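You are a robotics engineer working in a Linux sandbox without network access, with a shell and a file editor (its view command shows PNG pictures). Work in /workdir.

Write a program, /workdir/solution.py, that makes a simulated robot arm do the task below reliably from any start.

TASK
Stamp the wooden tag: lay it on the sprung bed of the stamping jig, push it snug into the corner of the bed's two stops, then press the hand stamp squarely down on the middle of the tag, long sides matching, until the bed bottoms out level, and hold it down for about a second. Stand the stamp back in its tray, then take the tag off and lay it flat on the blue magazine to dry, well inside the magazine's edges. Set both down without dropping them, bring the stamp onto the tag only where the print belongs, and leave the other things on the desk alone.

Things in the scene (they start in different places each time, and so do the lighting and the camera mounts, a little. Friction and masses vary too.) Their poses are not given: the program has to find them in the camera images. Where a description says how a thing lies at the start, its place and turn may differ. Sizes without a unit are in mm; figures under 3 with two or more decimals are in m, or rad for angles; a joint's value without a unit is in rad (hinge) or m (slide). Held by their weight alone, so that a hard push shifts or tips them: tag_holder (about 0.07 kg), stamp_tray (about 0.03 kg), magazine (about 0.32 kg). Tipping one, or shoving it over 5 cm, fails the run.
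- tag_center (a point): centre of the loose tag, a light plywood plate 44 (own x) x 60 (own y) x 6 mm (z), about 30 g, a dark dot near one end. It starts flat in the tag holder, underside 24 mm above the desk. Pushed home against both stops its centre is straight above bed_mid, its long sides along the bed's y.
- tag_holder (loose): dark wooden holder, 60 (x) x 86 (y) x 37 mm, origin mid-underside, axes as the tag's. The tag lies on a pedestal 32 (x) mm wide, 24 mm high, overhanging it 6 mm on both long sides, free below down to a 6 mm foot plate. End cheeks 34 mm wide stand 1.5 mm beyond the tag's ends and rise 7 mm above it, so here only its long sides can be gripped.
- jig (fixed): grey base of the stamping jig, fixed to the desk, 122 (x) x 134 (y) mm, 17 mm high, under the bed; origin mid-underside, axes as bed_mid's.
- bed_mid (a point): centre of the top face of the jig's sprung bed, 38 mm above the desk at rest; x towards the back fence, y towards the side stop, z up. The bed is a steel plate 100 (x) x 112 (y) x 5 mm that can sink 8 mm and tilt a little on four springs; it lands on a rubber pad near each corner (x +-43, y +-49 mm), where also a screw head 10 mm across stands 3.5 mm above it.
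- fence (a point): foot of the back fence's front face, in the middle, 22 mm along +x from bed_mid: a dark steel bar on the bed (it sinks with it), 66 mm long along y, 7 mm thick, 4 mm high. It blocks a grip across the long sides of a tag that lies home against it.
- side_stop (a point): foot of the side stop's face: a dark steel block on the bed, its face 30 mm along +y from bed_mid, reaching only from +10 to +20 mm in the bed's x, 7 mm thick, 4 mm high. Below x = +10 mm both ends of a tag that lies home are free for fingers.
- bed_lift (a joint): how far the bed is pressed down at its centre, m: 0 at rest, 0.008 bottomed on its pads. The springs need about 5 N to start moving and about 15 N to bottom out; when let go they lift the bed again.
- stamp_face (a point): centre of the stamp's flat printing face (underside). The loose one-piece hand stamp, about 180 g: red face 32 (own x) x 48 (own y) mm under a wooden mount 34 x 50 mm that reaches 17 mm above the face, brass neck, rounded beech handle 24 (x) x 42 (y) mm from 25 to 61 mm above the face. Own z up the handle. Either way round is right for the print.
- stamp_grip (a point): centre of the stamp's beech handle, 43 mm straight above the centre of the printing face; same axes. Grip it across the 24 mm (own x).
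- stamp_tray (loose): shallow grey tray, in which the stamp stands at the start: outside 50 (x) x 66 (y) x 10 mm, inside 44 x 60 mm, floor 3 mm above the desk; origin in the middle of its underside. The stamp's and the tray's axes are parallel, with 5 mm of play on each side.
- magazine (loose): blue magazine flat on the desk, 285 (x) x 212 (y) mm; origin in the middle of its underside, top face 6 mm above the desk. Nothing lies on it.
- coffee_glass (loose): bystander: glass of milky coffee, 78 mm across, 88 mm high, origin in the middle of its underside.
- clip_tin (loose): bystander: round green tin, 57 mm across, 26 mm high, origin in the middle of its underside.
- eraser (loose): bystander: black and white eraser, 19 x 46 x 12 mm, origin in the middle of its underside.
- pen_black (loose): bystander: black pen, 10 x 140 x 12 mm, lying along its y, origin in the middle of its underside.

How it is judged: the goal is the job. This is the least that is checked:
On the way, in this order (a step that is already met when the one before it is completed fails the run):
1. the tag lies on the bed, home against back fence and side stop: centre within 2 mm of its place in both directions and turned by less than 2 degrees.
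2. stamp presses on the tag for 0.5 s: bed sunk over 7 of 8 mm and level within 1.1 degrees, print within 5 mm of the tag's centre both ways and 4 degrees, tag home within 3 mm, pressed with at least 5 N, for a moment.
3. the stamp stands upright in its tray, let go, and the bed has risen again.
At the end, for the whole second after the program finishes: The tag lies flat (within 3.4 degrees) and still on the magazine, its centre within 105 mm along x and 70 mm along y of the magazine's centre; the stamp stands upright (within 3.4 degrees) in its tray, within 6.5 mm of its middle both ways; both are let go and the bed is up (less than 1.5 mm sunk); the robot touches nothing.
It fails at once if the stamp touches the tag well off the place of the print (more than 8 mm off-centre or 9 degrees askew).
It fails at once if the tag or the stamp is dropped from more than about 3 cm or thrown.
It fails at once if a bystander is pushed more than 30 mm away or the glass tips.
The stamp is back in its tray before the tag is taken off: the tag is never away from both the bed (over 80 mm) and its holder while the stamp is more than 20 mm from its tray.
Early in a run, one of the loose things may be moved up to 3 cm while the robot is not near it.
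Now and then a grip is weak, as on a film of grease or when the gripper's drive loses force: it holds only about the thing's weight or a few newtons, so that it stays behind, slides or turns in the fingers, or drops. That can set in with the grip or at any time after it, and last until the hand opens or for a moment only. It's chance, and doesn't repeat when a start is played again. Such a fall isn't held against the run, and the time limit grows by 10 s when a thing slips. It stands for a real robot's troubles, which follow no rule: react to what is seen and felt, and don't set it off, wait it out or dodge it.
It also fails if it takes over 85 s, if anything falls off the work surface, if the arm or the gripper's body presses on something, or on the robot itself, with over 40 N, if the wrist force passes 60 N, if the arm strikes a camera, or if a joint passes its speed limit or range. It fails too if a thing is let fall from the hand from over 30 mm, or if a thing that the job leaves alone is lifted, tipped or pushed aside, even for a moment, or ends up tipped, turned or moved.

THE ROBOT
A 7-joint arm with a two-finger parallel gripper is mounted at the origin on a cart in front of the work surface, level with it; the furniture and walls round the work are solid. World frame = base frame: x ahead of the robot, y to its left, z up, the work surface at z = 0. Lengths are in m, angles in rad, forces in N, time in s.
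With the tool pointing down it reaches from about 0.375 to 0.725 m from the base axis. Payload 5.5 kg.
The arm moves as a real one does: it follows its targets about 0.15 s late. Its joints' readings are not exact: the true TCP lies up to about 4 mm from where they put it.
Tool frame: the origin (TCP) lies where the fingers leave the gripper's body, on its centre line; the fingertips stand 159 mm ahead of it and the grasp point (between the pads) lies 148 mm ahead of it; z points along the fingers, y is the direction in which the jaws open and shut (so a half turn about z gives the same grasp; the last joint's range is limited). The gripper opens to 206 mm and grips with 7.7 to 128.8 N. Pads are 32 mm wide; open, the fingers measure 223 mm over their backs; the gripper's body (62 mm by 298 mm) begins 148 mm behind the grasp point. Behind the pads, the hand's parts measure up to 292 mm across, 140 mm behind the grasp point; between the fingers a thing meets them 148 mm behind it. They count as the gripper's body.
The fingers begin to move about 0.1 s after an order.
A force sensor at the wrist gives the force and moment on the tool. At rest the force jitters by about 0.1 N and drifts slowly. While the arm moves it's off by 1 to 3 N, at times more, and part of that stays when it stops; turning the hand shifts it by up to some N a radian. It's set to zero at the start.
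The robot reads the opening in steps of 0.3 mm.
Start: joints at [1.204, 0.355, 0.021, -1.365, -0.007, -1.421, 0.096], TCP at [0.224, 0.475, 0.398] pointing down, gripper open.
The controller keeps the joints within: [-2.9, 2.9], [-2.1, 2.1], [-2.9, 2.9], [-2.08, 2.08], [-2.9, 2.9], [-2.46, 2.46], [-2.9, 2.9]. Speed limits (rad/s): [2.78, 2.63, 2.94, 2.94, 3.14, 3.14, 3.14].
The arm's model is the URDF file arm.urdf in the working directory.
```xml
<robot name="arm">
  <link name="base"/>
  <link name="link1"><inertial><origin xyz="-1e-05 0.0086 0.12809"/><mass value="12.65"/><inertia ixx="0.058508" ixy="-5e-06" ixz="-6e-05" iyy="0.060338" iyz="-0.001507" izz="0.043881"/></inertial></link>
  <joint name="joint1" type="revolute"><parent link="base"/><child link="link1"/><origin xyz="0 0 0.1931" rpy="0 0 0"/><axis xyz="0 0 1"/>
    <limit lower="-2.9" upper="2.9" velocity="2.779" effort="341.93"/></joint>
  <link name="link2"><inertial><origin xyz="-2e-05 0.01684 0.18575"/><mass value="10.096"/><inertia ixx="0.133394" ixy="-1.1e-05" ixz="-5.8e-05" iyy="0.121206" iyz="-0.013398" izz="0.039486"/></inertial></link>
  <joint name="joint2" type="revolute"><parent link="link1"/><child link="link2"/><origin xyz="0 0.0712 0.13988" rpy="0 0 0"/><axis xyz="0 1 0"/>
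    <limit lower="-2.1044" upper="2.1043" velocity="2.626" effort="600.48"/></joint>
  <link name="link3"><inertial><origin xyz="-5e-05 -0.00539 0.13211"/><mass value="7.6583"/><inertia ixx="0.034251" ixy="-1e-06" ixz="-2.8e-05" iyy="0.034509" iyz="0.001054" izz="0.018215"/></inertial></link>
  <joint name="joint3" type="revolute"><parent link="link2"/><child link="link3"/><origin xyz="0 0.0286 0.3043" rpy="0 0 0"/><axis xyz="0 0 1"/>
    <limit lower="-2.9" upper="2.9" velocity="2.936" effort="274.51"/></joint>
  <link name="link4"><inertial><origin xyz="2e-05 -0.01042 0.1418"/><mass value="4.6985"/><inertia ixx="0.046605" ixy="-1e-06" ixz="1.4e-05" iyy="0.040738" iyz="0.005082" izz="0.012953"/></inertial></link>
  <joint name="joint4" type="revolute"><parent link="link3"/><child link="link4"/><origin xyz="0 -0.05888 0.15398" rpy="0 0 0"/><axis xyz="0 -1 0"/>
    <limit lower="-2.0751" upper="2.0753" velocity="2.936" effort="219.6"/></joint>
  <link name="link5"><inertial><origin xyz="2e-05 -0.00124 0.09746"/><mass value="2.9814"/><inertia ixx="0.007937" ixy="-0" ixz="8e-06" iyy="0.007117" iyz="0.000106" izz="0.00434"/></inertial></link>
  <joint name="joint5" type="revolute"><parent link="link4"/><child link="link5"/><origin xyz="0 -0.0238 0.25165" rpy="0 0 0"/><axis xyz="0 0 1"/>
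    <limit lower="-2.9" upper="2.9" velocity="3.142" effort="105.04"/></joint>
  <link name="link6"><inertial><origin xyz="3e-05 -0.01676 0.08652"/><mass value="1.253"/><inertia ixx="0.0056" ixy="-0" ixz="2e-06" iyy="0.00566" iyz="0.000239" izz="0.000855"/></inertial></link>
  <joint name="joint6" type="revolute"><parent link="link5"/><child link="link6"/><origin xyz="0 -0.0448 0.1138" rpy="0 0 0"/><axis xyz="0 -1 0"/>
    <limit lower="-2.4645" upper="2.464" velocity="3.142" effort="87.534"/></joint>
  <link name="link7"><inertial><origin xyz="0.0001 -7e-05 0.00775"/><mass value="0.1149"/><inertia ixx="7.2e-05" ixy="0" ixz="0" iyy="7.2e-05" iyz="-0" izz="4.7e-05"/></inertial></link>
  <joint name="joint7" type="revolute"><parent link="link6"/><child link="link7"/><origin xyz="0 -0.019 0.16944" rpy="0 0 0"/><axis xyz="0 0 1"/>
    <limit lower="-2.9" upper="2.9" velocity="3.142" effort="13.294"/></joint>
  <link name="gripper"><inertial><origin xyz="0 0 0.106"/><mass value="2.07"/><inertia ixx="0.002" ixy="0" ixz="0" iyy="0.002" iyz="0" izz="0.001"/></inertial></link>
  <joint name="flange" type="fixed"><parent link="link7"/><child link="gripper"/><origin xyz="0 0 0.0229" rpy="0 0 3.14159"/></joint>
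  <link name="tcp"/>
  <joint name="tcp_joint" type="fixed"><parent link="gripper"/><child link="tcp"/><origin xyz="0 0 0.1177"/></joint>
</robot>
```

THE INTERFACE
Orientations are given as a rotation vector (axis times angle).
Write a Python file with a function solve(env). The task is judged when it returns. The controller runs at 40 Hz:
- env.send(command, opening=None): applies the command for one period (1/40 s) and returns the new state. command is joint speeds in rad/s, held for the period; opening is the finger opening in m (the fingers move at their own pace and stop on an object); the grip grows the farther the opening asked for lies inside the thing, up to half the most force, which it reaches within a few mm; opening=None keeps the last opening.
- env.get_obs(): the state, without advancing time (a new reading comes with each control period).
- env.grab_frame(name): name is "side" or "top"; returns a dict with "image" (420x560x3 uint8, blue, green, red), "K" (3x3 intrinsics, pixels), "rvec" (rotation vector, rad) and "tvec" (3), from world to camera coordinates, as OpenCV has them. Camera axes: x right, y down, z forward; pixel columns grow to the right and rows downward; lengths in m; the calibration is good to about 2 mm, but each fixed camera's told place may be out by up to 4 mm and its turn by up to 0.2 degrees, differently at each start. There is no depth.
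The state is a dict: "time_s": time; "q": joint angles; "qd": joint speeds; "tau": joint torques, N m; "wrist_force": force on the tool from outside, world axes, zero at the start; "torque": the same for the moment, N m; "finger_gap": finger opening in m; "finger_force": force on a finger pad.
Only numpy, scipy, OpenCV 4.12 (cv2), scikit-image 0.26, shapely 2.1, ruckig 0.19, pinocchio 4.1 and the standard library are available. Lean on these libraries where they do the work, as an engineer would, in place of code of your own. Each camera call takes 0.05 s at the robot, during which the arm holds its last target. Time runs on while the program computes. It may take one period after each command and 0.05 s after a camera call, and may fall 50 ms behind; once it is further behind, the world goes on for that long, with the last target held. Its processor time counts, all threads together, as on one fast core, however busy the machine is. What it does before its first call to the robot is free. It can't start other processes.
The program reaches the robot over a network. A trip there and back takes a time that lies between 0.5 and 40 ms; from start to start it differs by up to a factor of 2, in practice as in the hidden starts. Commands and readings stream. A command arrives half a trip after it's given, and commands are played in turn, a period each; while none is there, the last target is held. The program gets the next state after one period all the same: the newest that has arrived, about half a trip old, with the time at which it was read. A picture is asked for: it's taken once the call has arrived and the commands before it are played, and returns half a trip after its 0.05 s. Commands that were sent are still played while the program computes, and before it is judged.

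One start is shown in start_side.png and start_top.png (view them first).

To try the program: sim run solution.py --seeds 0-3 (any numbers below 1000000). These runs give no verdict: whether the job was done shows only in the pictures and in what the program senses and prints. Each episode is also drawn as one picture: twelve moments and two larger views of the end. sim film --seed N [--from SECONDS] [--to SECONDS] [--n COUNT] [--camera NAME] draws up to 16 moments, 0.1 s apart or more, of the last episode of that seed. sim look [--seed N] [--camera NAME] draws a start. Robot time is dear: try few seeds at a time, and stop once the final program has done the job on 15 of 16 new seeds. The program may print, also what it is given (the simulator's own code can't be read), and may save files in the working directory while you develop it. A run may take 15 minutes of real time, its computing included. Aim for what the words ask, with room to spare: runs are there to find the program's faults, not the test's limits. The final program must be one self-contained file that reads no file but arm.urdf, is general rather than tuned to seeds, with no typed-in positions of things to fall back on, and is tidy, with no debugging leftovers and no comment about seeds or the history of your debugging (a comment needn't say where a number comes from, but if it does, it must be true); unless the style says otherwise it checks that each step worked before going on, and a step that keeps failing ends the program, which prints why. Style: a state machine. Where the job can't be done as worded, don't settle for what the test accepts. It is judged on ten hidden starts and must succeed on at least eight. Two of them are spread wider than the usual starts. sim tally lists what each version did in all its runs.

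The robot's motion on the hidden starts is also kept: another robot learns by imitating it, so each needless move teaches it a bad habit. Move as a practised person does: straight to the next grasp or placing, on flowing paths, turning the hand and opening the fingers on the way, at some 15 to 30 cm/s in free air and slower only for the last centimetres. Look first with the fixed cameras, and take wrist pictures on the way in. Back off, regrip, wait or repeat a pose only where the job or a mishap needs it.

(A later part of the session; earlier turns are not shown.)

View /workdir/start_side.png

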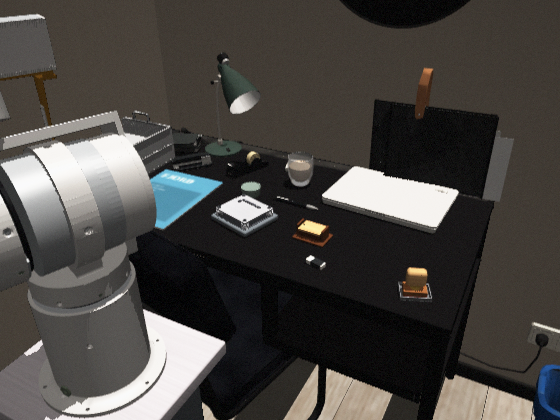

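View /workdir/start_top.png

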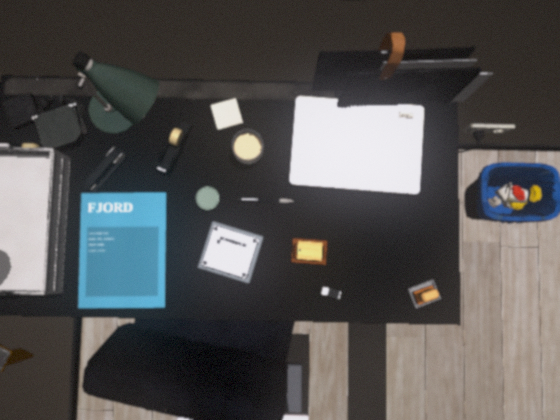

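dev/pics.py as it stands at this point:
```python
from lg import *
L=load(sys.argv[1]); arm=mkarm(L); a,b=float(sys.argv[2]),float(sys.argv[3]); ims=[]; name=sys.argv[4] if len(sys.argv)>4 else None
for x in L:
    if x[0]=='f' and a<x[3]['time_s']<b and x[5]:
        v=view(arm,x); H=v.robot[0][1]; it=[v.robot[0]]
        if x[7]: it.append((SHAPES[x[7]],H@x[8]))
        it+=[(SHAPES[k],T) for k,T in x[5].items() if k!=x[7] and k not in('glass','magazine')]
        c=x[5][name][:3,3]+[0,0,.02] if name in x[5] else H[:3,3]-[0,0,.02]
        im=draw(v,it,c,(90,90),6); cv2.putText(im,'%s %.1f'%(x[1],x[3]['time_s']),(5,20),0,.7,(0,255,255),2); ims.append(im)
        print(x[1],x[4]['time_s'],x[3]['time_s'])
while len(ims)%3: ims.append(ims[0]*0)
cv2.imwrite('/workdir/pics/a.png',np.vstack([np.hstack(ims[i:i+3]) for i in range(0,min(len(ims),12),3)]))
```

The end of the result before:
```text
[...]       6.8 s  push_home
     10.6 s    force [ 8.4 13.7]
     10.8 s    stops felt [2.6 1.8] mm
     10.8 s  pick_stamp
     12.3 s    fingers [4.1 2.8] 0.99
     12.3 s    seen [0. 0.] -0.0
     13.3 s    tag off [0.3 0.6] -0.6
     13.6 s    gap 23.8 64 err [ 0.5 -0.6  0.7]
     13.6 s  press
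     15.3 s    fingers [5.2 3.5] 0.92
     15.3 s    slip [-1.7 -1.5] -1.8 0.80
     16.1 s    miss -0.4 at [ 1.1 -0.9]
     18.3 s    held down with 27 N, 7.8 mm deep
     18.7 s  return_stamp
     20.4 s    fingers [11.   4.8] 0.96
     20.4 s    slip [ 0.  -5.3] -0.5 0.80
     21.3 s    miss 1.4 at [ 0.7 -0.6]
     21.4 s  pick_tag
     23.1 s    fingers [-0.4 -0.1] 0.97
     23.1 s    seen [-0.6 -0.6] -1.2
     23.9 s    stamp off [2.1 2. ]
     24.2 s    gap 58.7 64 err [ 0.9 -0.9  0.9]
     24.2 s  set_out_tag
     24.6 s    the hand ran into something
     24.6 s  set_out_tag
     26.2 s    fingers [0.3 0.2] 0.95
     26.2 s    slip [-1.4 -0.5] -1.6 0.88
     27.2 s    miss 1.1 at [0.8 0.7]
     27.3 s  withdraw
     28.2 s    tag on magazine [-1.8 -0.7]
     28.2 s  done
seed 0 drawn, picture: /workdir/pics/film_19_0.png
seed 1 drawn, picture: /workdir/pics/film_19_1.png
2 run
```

```bash
cd /workdir; python dev/pics.py 0 0 7.5; cp pics/a.png pics/b.png; python dev/pics.py 1 0 21
```

View /workdir/pics/b.png

View /workdir/pics/a.png

```text
side 3.75 3.8
side 4.775 4.825
side 6.95 7.0
side 3.0667 3.1167
side 3.4667 3.5167
side 4.5417 4.5917
side 5.6917 5.75
side 12.3 12.35
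top 13.275 13.325
side 15.225 15.275
top 18.275 18.325
side 20.3 20.35
```

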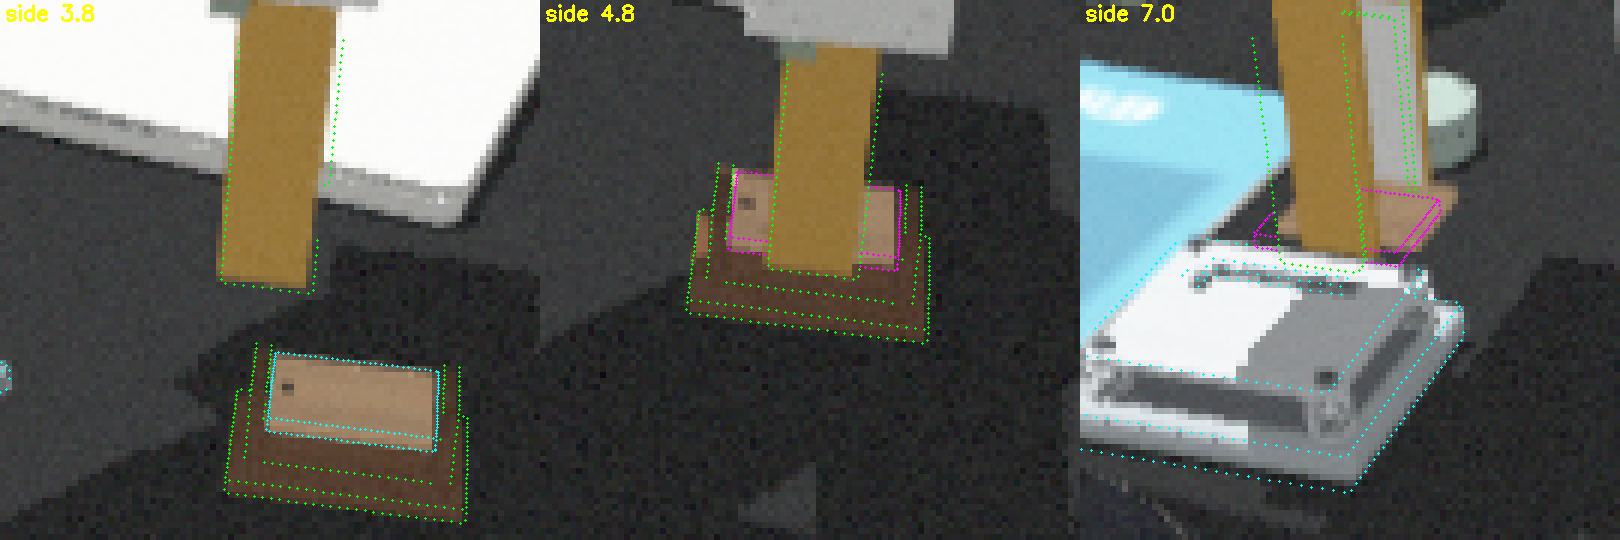

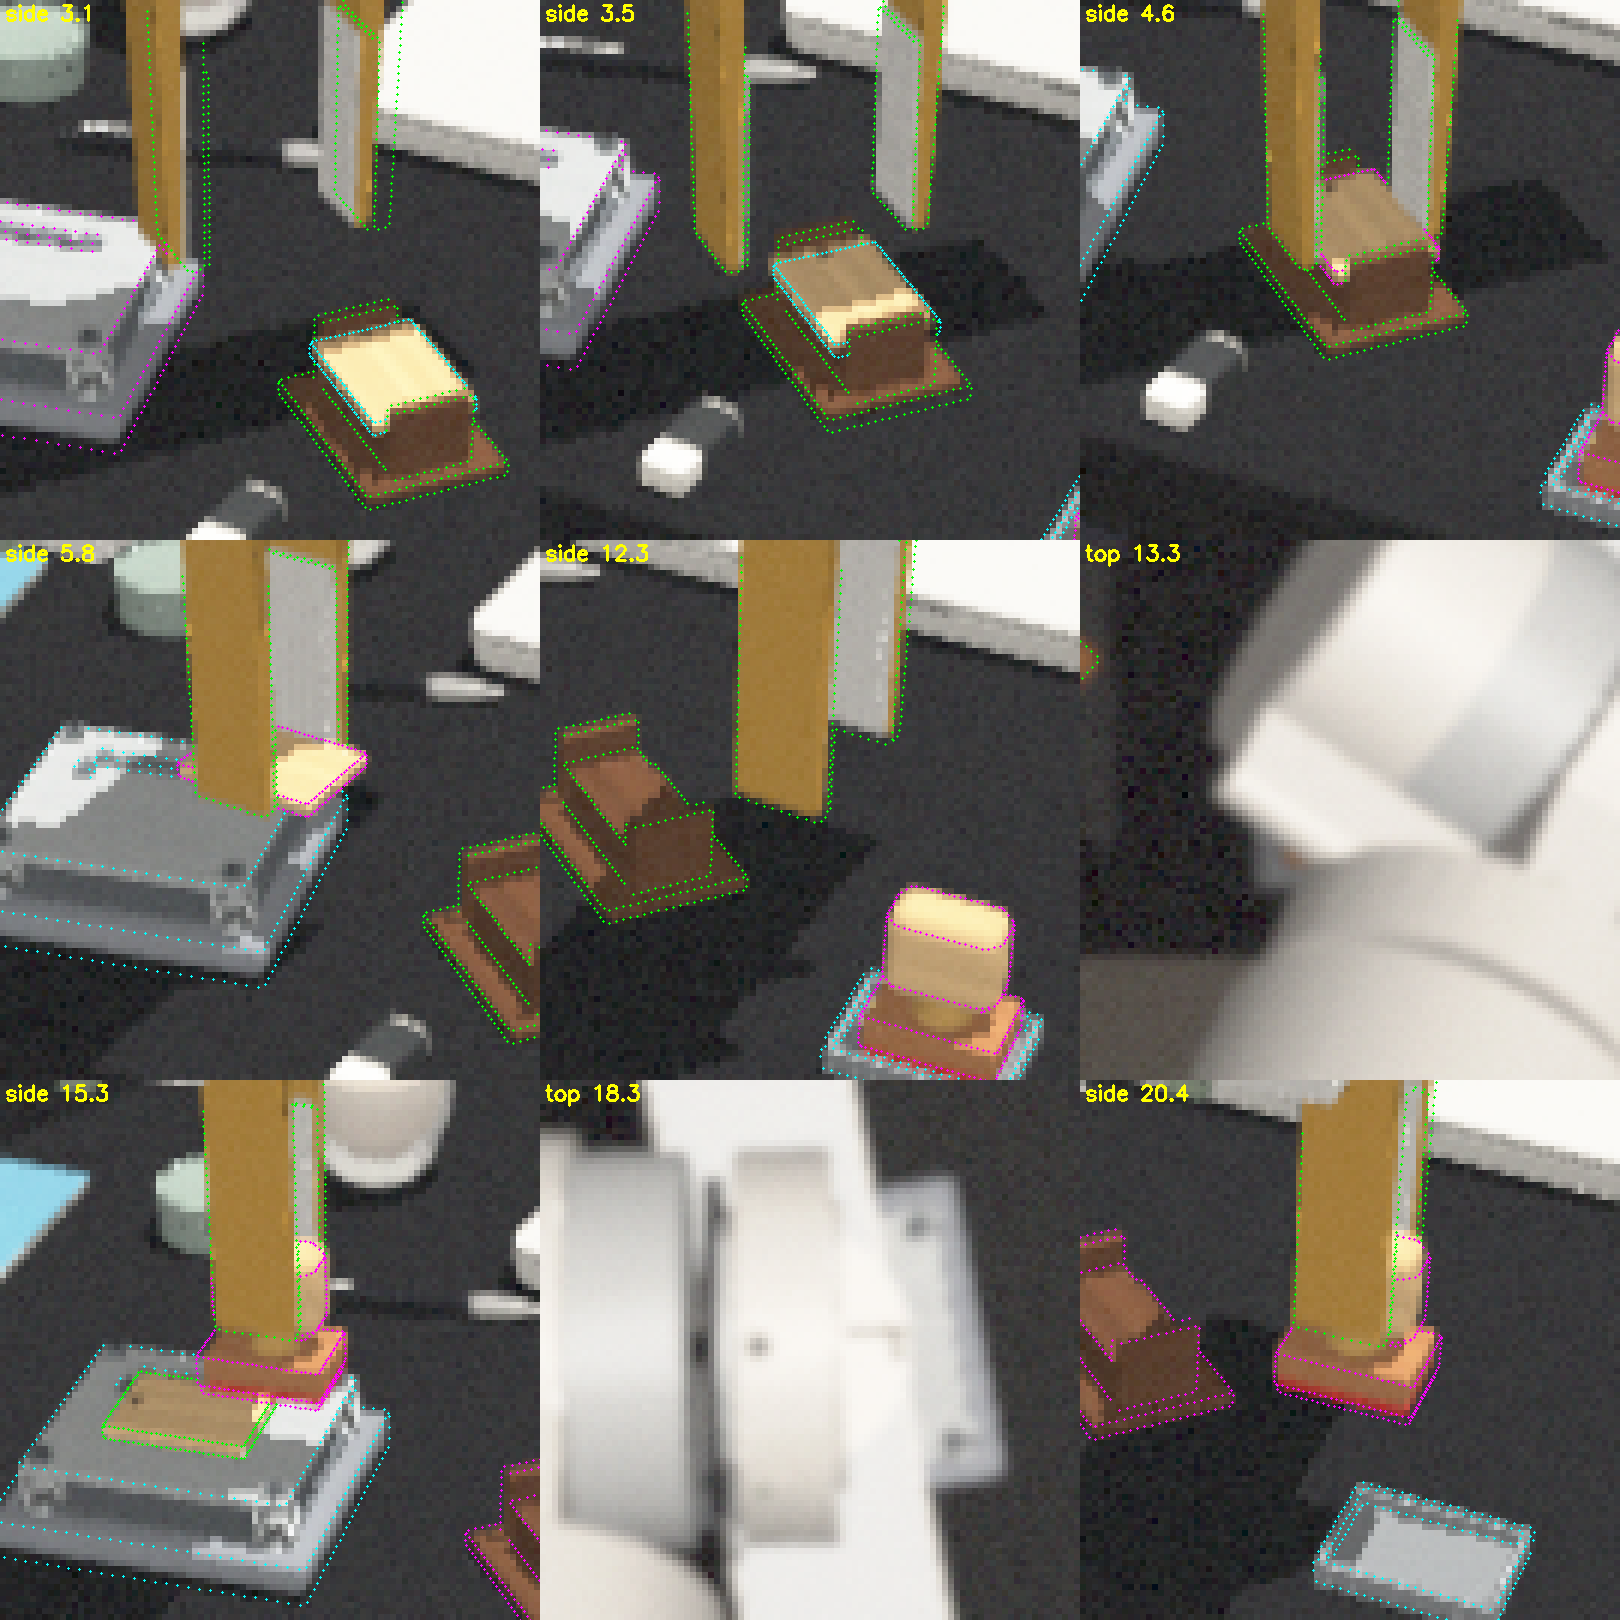

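```bash
cd /workdir; python dev/lg.py 1 23.9 25.0 2 jig; python dev/lg.py 1 8.2 11.6 2 jig;  python dev/lg.py 1 15.9 19.2 3 jig; python dev/lg.py 1 20.9 21.9 1 tray
```

```text
23.950 cmd [-11.1   0.7  39.2] act [-10.1  -0.4  40.5] -90.8 F [-3.3  0.3  0. ] gap 83.9 0
24.000 cmd [-11.1   0.7  39.2] act [-10.2  -0.1  40.3] -90.8 F [-3.3  0.3 -0. ] gap 82.3 0
24.050 cmd [-11.1   0.7  39.2] act [-10.2   0.1  40.2] -90.8 F [-3.4  0.  -0.1] gap 73.7 0
24.100 cmd [-11.1   0.7  39.2] act [-10.2   0.2  40.1] -90.8 F [-3.8 -2.   0.4] gap 62.6 3
24.150 cmd [-11.1   0.7  39.2] act [-10.3  -0.2  40.1] -90.9 F [-11.  -29.2   5.7] gap 59.0 65
24.200 cmd [-11.1   0.7  39.2] act [-10.3  -0.3  40.1] -90.9 F [-10.8 -27.9   5.9] gap 58.7 64
    ##   gap 58.7 64 err [ 0.9 -0.9  0.9]
    ## set_out_tag
24.250 cmd [-11.1   0.7  39.3] act [-10.4  -0.3  40.1] -90.9 F [-10.7 -27.8   5.6] gap 58.7 64
24.300 cmd [-11.1   0.7  40. ] act [-10.4  -0.3  40.1] -90.9 F [-10.7 -27.8   5.7] gap 58.7 64
24.350 cmd [-11.1   0.7  42. ] act [-10.4  -0.3  40.1] -90.9 F [-10.8 -27.8   5.8] gap 58.7 64
24.400 cmd [-11.1   0.7  45.6] act [-10.3  -0.3  40.1] -90.9 F [-10.7 -27.8   5.6] gap 58.7 64
24.450 cmd [-11.1   0.7  50.5] act [-10.4  -0.3  40.1] -90.9 F [ -8.4 -28.3   5.4] gap 58.7 64
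24.500 cmd [-11.1   0.7  55.9] act [-11.1  -0.1  40.6] -90.9 F [  1.5 -26.5  -1.2] gap 58.7 64
24.550 cmd [-11.    0.9  61.4] act [-12.4   0.1  42.6] -90.9 F [ -1.4 -22.4  -4.1] gap 58.7 64
24.600 cmd [-10.7   1.7  66.1] act [-13.7   0.6  46.3] -90.9 F [-4.   3.3 -2.2] gap 58.7 64
24.650 cmd [-13.7   0.6  46.3] act [-14.2   1.2  51. ] -90.9 F [-5.1  1.9  0.3] gap 58.7 64
    ##   the hand ran into something
    ## set_out_tag
24.700 cmd [-13.7   0.6  46.4] act [-12.    1.   54.3] -90.9 F [-0.3  0.3  4.7] gap 58.7 64
24.750 cmd [-13.7   0.6  47.1] act [-10.3   0.8  53.8] -90.9 F [-2.7  0.5  0.1] gap 58.7 64
24.800 cmd [-13.7   0.6  49.1] act [-9.6  0.7 52. ] -90.8 F [-1.6 -0.  -0.4] gap 58.7 64
24.850 cmd [-13.7   0.6  52.5] act [-11.6   1.   50.2] -90.8 F [-2.9 -0.  -0.8] gap 58.7 64
24.900 cmd [-13.7   0.6  56.9] act [-13.4   1.4  49.4] -90.8 F [-4.1  0.2 -1. ] gap 58.7 64
24.950 cmd [-13.5   0.9  61.6] act [-13.8   1.4  49.4] -90.8 F [-2.1  0.2 -1.6] gap 58.7 64
8.250 cmd [-38.8 -39.4  41.6] act [-34.9 -37.4  48.7] -44.4 F [-0.9  0.   0.1] gap 50.1 0
8.300 cmd [-38.8 -39.4  40.6] act [-35.7 -37.5  46.8] -44.6 F [-1.   0.3  0.5] gap 50.1 0
8.350 cmd [-38.8 -39.4  39.9] act [-36.5 -37.7  44.9] -44.7 F [-1.  -0.1 -0.1] gap 50.1 0
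8.400 cmd [-38.8 -39.4  39.8] act [-37.1 -38.   43.2] -44.8 F [-0.4 -0.3  0. ] gap 50.1 0
8.450 cmd [-38.8 -39.4  39.8] act [-37.6 -38.2  41.8] -44.9 F [-0.3 -0.2 -0.5] gap 50.1 0
8.500 cmd [-38.  -38.6  39.8] act [-37.9 -38.4  40.9] -44.9 F [-0.6 -0.3 -0.5] gap 50.1 0
8.550 cmd [-36.3 -37.   39.8] act [-38.1 -38.6  40.4] -45.0 F [-0.9 -0.3 -0.2] gap 50.1 0
8.600 cmd [-34.  -35.2  39.8] act [-38.2 -38.5  40.1] -45.1 F [-0.9 -0.1  0. ] gap 50.1 0
8.650 cmd [-31.8 -33.5  39.8] act [-38.4 -38.4  39.7] -45.2 F [-1.2 -0.8  0.4] gap 50.1 0
8.700 cmd [-29.5 -31.8  39.8] act [-38.1 -37.8  39.2] -45.4 F [-1.8 -0.8 -0.4] gap 50.1 0
8.750 cmd [-27.3 -30.5  39.8] act [-36.3 -36.6  38.9] -45.4 F [-1.5 -0.7 -0.3] gap 50.1 0
8.800 cmd [-25.  -29.5  39.8] act [-32.9 -35.2  38.9] -45.4 F [-1.2 -0.7 -0.4] gap 50.1 0
8.850 cmd [-22.9 -28.8  39.8] act [-29.  -33.6  39.2] -45.3 F [-0.3 -0.8  0. ] gap 50.1 0
8.900 cmd [-21.2 -28.3  39.8] act [-25.8 -31.8  39.6] -45.2 F [-1.  -0.4 -0.6] gap 50.1 0
8.950 cmd [-19.9 -28.   39.8] act [-23.  -30.4  39.9] -45.2 F [-0.6  0.1 -0.2] gap 50.1 0
9.000 cmd [-18.7 -27.7  39.8] act [-20.8 -29.2  40. ] -45.1 F [-0.4 -0.2 -0.3] gap 50.1 0
9.050 cmd [-17.8 -27.5  39.8] act [-19.1 -28.4  40.1] -45.1 F [ 0.1 -0.2 -0.3] gap 50.1 0
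9.100 cmd [-17.1 -27.4  39.8] act [-18.  -27.7  40. ] -45.0 F [-0.4 -0.4 -0. ] gap 50.1 0
9.150 cmd [-16.4 -27.3  39.8] act [-17.3 -27.3  39.9] -45.0 F [-0.5  0.   0.2] gap 50.1 0
9.200 cmd [-15.9 -27.2  39.8] act [-16.8 -27.3  39.8] -45.0 F [-0.5 -0.2  0.2] gap 50.1 0
9.250 cmd [-15.4 -27.2  39.8] act [-16.4 -27.3  39.9] -45.0 F [-0.5 -0.2  0.2] gap 50.1 0
9.300 cmd [-14.9 -27.1  39.8] act [-15.9 -27.3  39.9] -45.0 F [-0.6 -0.1  0.1] gap 50.1 0
9.350 cmd [-14.4 -27.1  39.8] act [-15.5 -27.3  40. ] -45.0 F [-0.9 -0.3  0. ] gap 50.1 0
9.400 cmd [-13.9 -27.1  39.8] act [-14.9 -27.3  40.1] -45.0 F [-0.9 -0.1 -0.2] gap 50.1 0
9.450 cmd [-13.4 -27.1  39.8] act [-14.4 -27.3  40.1] -45.0 F [-0.9 -0.1 -0.1] gap 50.1 0
9.500 cmd [-12.9 -27.   39.8] act [-13.9 -27.3  40.1] -45.0 F [-0.8 -0.3 -0.3] gap 50.1 0
9.550 cmd [-12.4 -27.   39.8] act [-13.3 -27.3  40.2] -45.0 F [-0.9 -0.1  0. ] gap 50.1 0
9.600 cmd [-11.9 -27.   39.8] act [-13.  -27.3  40.2] -45.0 F [-2.3 -0.3  0.3] gap 50.1 1
9.650 cmd [-11.4 -27.   39.8] act [-12.8 -27.2  40.1] -45.0 F [-3.5 -0.8  0.7] gap 50.1 1
9.700 cmd [-12.8 -27.2  39.8] act [-12.6 -27.2  40. ] -45.0 F [-4.9 -0.9  1.5] gap 50.1 2
9.750 cmd [-12.8 -26.7  39.8] act [-12.5 -27.2  40. ] -45.0 F [-5.9 -0.8  2.3] gap 50.1 3
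9.800 cmd [-12.8 -26.2  39.8] act [-12.5 -27.2  39.9] -45.0 F [-5.9 -0.9  2.3] gap 50.1 3
9.850 cmd [-12.8 -25.7  39.8] act [-12.5 -27.2  39.9] -45.0 F [-6.3 -1.3  2.3] gap 50.1 3
9.900 cmd [-12.8 -25.2  39.8] act [-12.4 -27.   39.9] -45.0 F [-7.  -2.4  2.4] gap 50.1 3
9.950 cmd [-12.8 -24.7  39.8] act [-12.3 -26.6  39.9] -45.0 F [-8.1 -2.7  2.8] gap 50.1 4
10.000 cmd [-12.8 -24.2  39.8] act [-12.2 -26.3  39.9] -45.0 F [-9.1 -2.8  3. ] gap 50.1 4
10.050 cmd [-12.8 -23.7  39.8] act [-12.1 -26.   39.9] -45.0 F [-10.1  -3.3   3.8] gap 50.1 5
10.100 cmd [-12.8 -23.2  39.8] act [-12.  -25.7  40. ] -45.0 F [-11.5  -3.8   4. ] gap 50.1 6
10.150 cmd [-12.8 -22.7  39.8] act [-11.9 -25.2  39.9] -44.9 F [-13.   -4.2   4.9] gap 50.1 6
10.200 cmd [-12.8 -22.2  39.8] act [-11.9 -24.8  39.9] -44.9 F [-12.6  -4.2   5.1] gap 50.1 6
10.250 cmd [-12.8 -21.7  39.8] act [-12.  -24.3  39.8] -44.9 F [-11.4  -3.9   4.7] gap 50.1 5
10.300 cmd [-12.8 -21.2  39.8] act [-12.1 -23.8  39.7] -45.0 F [-10.4  -7.1   4.7] gap 50.1 5
10.350 cmd [-12.8 -20.7  39.8] act [-12.2 -23.5  39.6] -44.9 F [-10.4  -8.    4.9] gap 50.1 5
10.400 cmd [-12.8 -20.2  39.8] act [-12.2 -23.2  39.6] -44.9 F [-10.8  -8.5   5.1] gap 50.1 5
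10.450 cmd [-12.8 -19.7  39.8] act [-12.4 -22.8  39.5] -44.9 F [-11.   -8.9   5.5] gap 50.1 6
10.500 cmd [-12.8 -19.2  39.8] act [-12.5 -22.3  39.4] -44.9 F [-10.8 -10.4   5.4] gap 50.1 6
10.550 cmd [-12.8 -18.7  39.8] act [-12.7 -22.   39.3] -44.9 F [ -9.7 -11.8   5.3] gap 50.1 6
10.600 cmd [-12.8 -18.2  39.8] act [-12.8 -21.7  39.2] -44.9 F [ -8.8 -13.9   5.3] gap 50.1 8
    ##   force [ 8.4 13.7]
10.650 cmd [-12.8 -21.7  39.8] act [-12.8 -21.5  39.2] -44.9 F [ -8.8 -15.7   5.2] gap 50.1 8
10.700 cmd [-12.8 -21.7  39.8] act [-12.8 -21.6  39.2] -44.9 F [ -8.4 -13.5   5.4] gap 50.1 8
10.750 cmd [-12.8 -21.7  39.8] act [-12.7 -21.4  39.2] -44.9 F [-1.  -0.9 -0. ] gap 55.4 0
    ##   stops felt [2.6 1.8] mm
    ## pick_stamp
10.800 cmd [-12.8 -21.8  39.8] act [-12.8 -21.4  39.2] -44.9 F [-0.9 -0.6 -0. ] gap 59.8 0
10.850 cmd [-13.3 -22.3  39.8] act [-12.7 -21.4  39.2] -44.8 F [-0.7 -0.4  0. ] gap 61.2 0
10.900 cmd [-14.3 -23.2  39.8] act [-12.7 -21.4  39.2] -44.8 F [-0.5 -0.4  0.1] gap 61.8 0
10.950 cmd [-15.2 -24.1  39.9] act [-12.6 -21.5  39.2] -44.7 F [-0.1  0.3  0.1] gap 61.8 0
11.000 cmd [-15.7 -24.6  40.6] act [-12.6 -21.8  39.3] -44.6 F [ 0.1 -0.2  0.1] gap 62.0 0
11.050 cmd [-15.8 -24.7  42.6] act [-13.2 -22.3  39.5] -44.7 F [-0.3  0.   0.1] gap 62.0 0
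11.100 cmd [-15.8 -24.7  46.4] act [-14.2 -23.   40. ] -44.8 F [-1.1 -0.2 -0.4] gap 62.0 0
11.150 cmd [-15.8 -24.8  52. ] act [-14.2 -23.9  41.2] -44.8 F [-1.2 -0.3 -1.4] gap 62.0 0
11.200 cmd [-16.  -25.4  59.1] act [-14.7 -24.5  43.3] -44.9 F [ 0.6 -0.6 -0.9] gap 62.0 0
11.250 cmd [-16.6 -27.1  66.8] act [-17.4 -24.3  46.6] -44.9 F [-0.5 -0.  -1.5] gap 62.0 0
11.300 cmd [-17.8 -30.5  74.7] act [-19.5 -24.3  52. ] -44.8 F [-2.1  1.2 -1.5] gap 62.0 0
11.350 cmd [-19.7 -35.8  82.1] act [-19.7 -25.4  59.1] -44.6 F [-0.5  1.9 -0.9] gap 62.0 0
11.400 cmd [-22.2 -43.   88.3] act [-19.1 -27.8  67.2] -44.2 F [ 0.4  0.7 -1.6] gap 56.5 0
11.450 cmd [-25.3 -52.1  92.9] act [-18.7 -31.8  75.4] -43.6 F [ 0.2  0.8 -0. ] gap 51.0 0
11.500 cmd [-29.2 -63.1  95.4] act [-19.3 -37.4  82.9] -42.8 F [-0.   1.3  0.7] gap 49.0 0
11.550 cmd [-33.6 -75.6  96.5] act [-20.8 -44.9  89.2] -41.7 F [-0.1  0.9  2.4] gap 48.5 0
15.975 cmd [-0.   2.  75.9] act [ 0.9  0.5 78.8] -0.1 F [ 1.7  1.3 -1.8] gap 23.8 64
16.050 cmd [-0.   2.  74.8] act [ 1.3  0.7 78. ] -0.1 F [ 1.5  1.4 -2. ] gap 23.8 64
16.125 cmd [-0.   2.  73.8] act [ 1.   1.1 76.8] -0.1 F [ 1.3  1.3 -2.3] gap 23.8 64
    ##   miss -0.4 at [ 1.1 -0.9]
16.200 cmd [-0.   2.  72.7] act [ 1.   1.3 75.5] -0.0 F [ 1.2 -0.3  4.4] gap 23.8 64
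16.275 cmd [-0.   2.  71.7] act [ 1.   1.4 74.5] -0.0 F [ 1.4 -0.6  5.7] gap 23.8 64
16.350 cmd [-0.   2.  70.8] act [ 1.   1.5 73.4] -0.0 F [ 1.  -1.2  6.9] gap 23.8 64
16.425 cmd [-0.   2.  70.1] act [ 1.   1.5 72.4] -0.0 F [ 1.2 -1.7  7.9] gap 23.8 64
16.500 cmd [-0.   2.  69.5] act [ 1.   1.5 71.6] -0.0 F [ 0.8 -1.8  8.8] gap 23.8 64
16.575 cmd [-0.   2.  69.1] act [ 1.   1.5 71. ] -0.0 F [ 0.7 -1.8  9.6] gap 23.8 64
16.650 cmd [-0.   2.  68.7] act [ 1.   1.5 70.4] -0.0 F [ 0.5 -2.1 10.4] gap 23.8 64
16.725 cmd [-0.   2.  68.4] act [ 1.   1.5 70. ] -0.0 F [ 0.3 -2.  10.8] gap 23.8 64
16.800 cmd [-0.   2.  68.2] act [ 1.   1.5 69.6] -0.0 F [ 0.2 -2.3 11.2] gap 23.8 64
16.875 cmd [-0.  2. 68.] act [ 1.   1.5 69.4] -0.0 F [ 0.  -2.4 11.4] gap 23.8 64
16.950 cmd [-0.   2.  67.8] act [ 1.   1.5 69.1] -0.0 F [-0.2 -2.5 11.9] gap 23.8 64
17.025 cmd [-0.   2.  67.5] act [ 1.   1.6 69. ] -0.0 F [-0.2 -2.5 12.1] gap 23.8 64
17.100 cmd [-0.   2.  67.3] act [ 1.   1.5 68.8] -0.0 F [-0.8 -3.1 14.6] gap 23.8 64
17.175 cmd [-0.   2.  67.1] act [ 1.1  1.5 68.6] -0.0 F [-1.8 -4.6 19. ] gap 23.8 64
17.250 cmd [-0.   2.  67.1] act [ 1.   1.5 68.6] -0.0 F [-2.8 -5.  23. ] gap 23.8 64
17.325 cmd [-0.   2.  67.1] act [ 1.   1.5 68.6] -0.0 F [-3.3 -5.  24.5] gap 23.8 64
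17.400 cmd [-0.   2.  67.1] act [ 1.1  1.5 68.6] -0.0 F [-3.5 -5.  24.7] gap 23.8 64
17.475 cmd [-0.   2.  67.1] act [ 1.1  1.5 68.6] -0.0 F [-3.6 -4.9 24.8] gap 23.8 64
17.550 cmd [-0.   2.  67.1] act [ 1.1  1.5 68.6] -0.0 F [-3.6 -5.  24.8] gap 23.8 64
17.625 cmd [-0.   2.  67.1] act [ 1.1  1.5 68.6] -0.0 F [-3.6 -4.9 24.8] gap 23.8 64
17.700 cmd [-0.   2.  67.1] act [ 1.1  1.5 68.6] -0.0 F [-3.5 -4.9 24.8] gap 23.8 64
17.775 cmd [-0.   2.  67.1] act [ 1.   1.5 68.6] -0.0 F [-3.6 -4.9 24.8] gap 23.8 64
17.850 cmd [-0.   2.  67.1] act [ 1.1  1.5 68.6] -0.0 F [-3.5 -4.9 24.8] gap 23.8 64
17.925 cmd [-0.   2.  67.1] act [ 1.1  1.5 68.6] -0.0 F [-3.6 -4.9 24.8] gap 23.8 64
18.000 cmd [-0.   2.  67.1] act [ 1.1  1.5 68.6] -0.0 F [-3.5 -4.9 24.9] gap 23.8 64
18.075 cmd [-0.   2.  67.1] act [ 1.   1.5 68.6] -0.0 F [-3.5 -4.9 24.9] gap 23.8 64
18.150 cmd [-0.   2.  67.1] act [ 1.1  1.5 68.6] -0.0 F [-3.5 -4.9 24.7] gap 23.8 64
18.225 cmd [-0.   2.  67.1] act [ 1.1  1.5 68.6] -0.0 F [-3.5 -4.9 24.8] gap 23.8 64
    ##   held down with 27 N, 7.8 mm deep
    pic top 18.275 18.325
18.350 cmd [-0.   2.  67.1] act [ 1.1  1.5 68.6] -0.0 F [-3.5 -5.  24.8] gap 23.8 64
18.425 cmd [-0.   2.  67.9] act [ 1.   1.5 68.6] -0.0 F [-3.6 -4.9 24.8] gap 23.8 64
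18.500 cmd [-0.   2.  70.5] act [ 1.1  1.5 68.6] -0.0 F [-3.6 -4.9 24.8] gap 23.8 64
18.575 cmd [-0.   2.  73.5] act [ 1.1  1.5 68.6] -0.0 F [-3.5 -4.9 24.8] gap 23.8 64
18.650 cmd [-0.   2.  76.5] act [ 0.9  1.6 68.7] -0.0 F [ 4.7 -4.4 17.1] gap 23.8 64
18.725 cmd [-0.   2.  79.4] act [ 0.2  1.7 69.7] -0.0 F [ 4.9 -0.3 10. ] gap 23.8 64
    ## return_stamp
18.800 cmd [-0.   2.  81.5] act [-0.5  1.8 72.1] -0.0 F [4.2 0.8 7.2] gap 23.8 64
18.875 cmd [-0.   2.  84.1] act [-0.5  1.7 74.8] -0.0 F [3.4 1.4 4.7] gap 23.8 64
18.950 cmd [-0.   2.  89.5] act [-1.1  1.8 77.2] -0.0 F [ 1.8  1.3 -3.5] gap 23.8 64
19.025 cmd [-0.5  0.8 96. ] act [-2.9  2.3 80.8] -0.1 F [ 0.9  1.8 -3.3] gap 23.8 64
19.100 cmd [ -2.   -3.4 101.6] act [-3.   2.3 87. ] -0.1 F [ 1.1  1.8 -3.3] gap 23.8 64
19.175 cmd [ -5.1 -11.7 104.3] act [-1.2  1.7 94.7] 0.1 F [ 1.   2.4 -1.8] gap 23.8 64
20.925 cmd [-0.   2.7 43. ] act [ 1.4  3.5 45.5] 0.1 F [ 1.1  1.  -2.2] gap 23.8 64
20.950 cmd [-0.   2.7 42.8] act [ 1.6  3.3 45.4] 0.1 F [ 1.2  1.  -2. ] gap 23.8 64
20.975 cmd [-0.   2.7 42.7] act [ 1.7  3.1 45.3] 0.1 F [ 1.1  1.3 -1.9] gap 23.8 64
21.000 cmd [-0.   2.7 42.5] act [ 1.8  2.9 45.2] 0.1 F [ 1.1  1.4 -1.9] gap 23.8 64
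21.025 cmd [-0.   2.7 42.3] act [ 1.8  2.7 45.1] 0.1 F [ 1.1  1.4 -2. ] gap 23.8 64
21.050 cmd [-0.   2.7 42.1] act [ 1.8  2.5 44.9] 0.1 F [ 1.1  1.2 -2. ] gap 23.8 64
21.075 cmd [-0.   2.7 42. ] act [ 1.8  2.4 44.6] 0.1 F [ 1.   0.9 -1.8] gap 23.8 64
21.100 cmd [-0.   2.7 41.8] act [ 1.7  2.2 44.4] 0.0 F [ 1.2  1.1 -2. ] gap 23.8 64
21.125 cmd [-0.   2.7 41.6] act [ 1.6  2.2 44.1] 0.0 F [ 1.1  1.3 -1.9] gap 23.8 64
21.150 cmd [-0.   2.7 41.4] act [ 1.4  2.1 43.7] 0.0 F [ 1.1  1.1 -2.4] gap 23.8 64
21.175 cmd [-0.   2.7 41.3] act [ 1.2  2.1 43.4] 0.0 F [ 1.1  1.2 -2.4] gap 23.8 64
21.200 cmd [-0.   2.7 41.1] act [ 1.   2.2 43.1] 0.0 F [ 1.   1.3 -2.5] gap 23.8 64
21.225 cmd [-0.   2.7 40.9] act [ 0.9  2.2 42.7] 0.0 F [ 0.9  1.  -2.6] gap 23.8 64
21.250 cmd [-0.   2.7 40.7] act [ 0.7  2.2 42.5] -0.0 F [1.9 1.3 3.7] gap 23.8 64
21.275 cmd [-0.   2.7 41.9] act [ 0.8  2.1 42.3] -0.0 F [ 2.3  1.2 -0.2] gap 23.8 64
21.300 cmd [-0.   2.7 42.5] act [ 0.7  2.1 42.1] -0.0 F [ 0.7  1.4 -2.6] gap 23.8 64
    ##   miss 1.4 at [ 0.7 -0.6]
21.325 cmd [-0.   2.7 42.5] act [ 0.6  2.2 41.9] -0.0 F [ 1.3  1.2 -2.5] gap 23.8 64
21.350 cmd [-0.   2.7 42.5] act [ 0.4  2.2 41.8] -0.0 F [ 0.8  1.3 -2.5] gap 23.8 64
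21.375 cmd [-0.   2.7 42.5] act [ 0.5  2.2 41.8] -0.0 F [1.2 0.8 0.5] gap 25.5 0
    pic top 21.375 21.425
    ## pick_tag
21.450 cmd [-0.   2.7 42.5] act [ 0.4  2.2 41.8] -0.0 F [ 0.8  1.3 -0.3] gap 38.2 0
21.475 cmd [-0.   2.7 42.6] act [ 0.4  2.2 41.8] -0.0 F [1.3 1.2 0.3] gap 40.4 0
21.500 cmd [-0.   2.7 42.8] act [ 0.4  2.2 41.8] -0.0 F [ 0.8  1.4 -0. ] gap 41.8 0
21.525 cmd [-0.   2.7 43.3] act [ 0.4  2.1 41.8] -0.0 F [1.2 1.2 0.2] gap 42.9 0
21.550 cmd [-0.   2.7 44.1] act [ 0.5  2.2 41.8] -0.0 F [1.  1.4 0. ] gap 43.2 0
21.575 cmd [-0.   2.7 45.3] act [ 0.4  2.2 41.8] -0.0 F [1.  1.3 0.1] gap 43.5 0
21.600 cmd [-0.   2.7 46.9] act [ 0.4  2.2 41.8] -0.0 F [1.  1.3 0.1] gap 43.8 0
21.625 cmd [-0.   2.7 49.1] act [ 0.5  2.2 41.8] -0.0 F [ 1.2  1.1 -0. ] gap 43.8 0
21.650 cmd [-0.   2.7 51.7] act [ 0.2  2.3 41.8] -0.0 F [2.3 0.7 0.3] gap 44.0 0
21.675 cmd [-0.   2.7 54.6] act [-0.4  2.8 41.9] -0.0 F [ 1.7  1.  -0.9] gap 44.0 0
21.700 cmd [-0.   2.7 57.8] act [-1.4  3.4 42.2] -0.0 F [ 1.4  1.  -1.1] gap 44.0 0
21.725 cmd [-0.   2.7 61.3] act [-2.4  4.  43. ] -0.0 F [ 0.9  0.8 -1. ] gap 44.0 0
21.750 cmd [-0.   2.7 64.9] act [-3.3  4.6 44.3] -0.0 F [ 0.5  1.2 -2.2] gap 44.0 0
21.775 cmd [ 0.   2.7 68.5] act [-3.8  4.9 46.3] 0.0 F [ 0.8  1.6 -2.2] gap 44.0 0
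21.800 cmd [ 0.   2.7 72.1] act [-4.   4.9 48.9] 0.0 F [ 0.7  2.1 -1.7] gap 44.0 0
21.825 cmd [ 0.   2.9 75.6] act [-3.9  4.8 52. ] 0.0 F [ 0.5  1.6 -0.8] gap 44.0 0
21.850 cmd [ 0.1  3.2 78.9] act [-3.4  4.4 55.7] 0.0 F [ 1.   0.9 -0.6] gap 44.0 0
21.875 cmd [ 0.2  3.8 81.9] act [-2.8  3.9 59.7] 0.0 F [ 0.9  0.6 -0.5] gap 44.0 0
```

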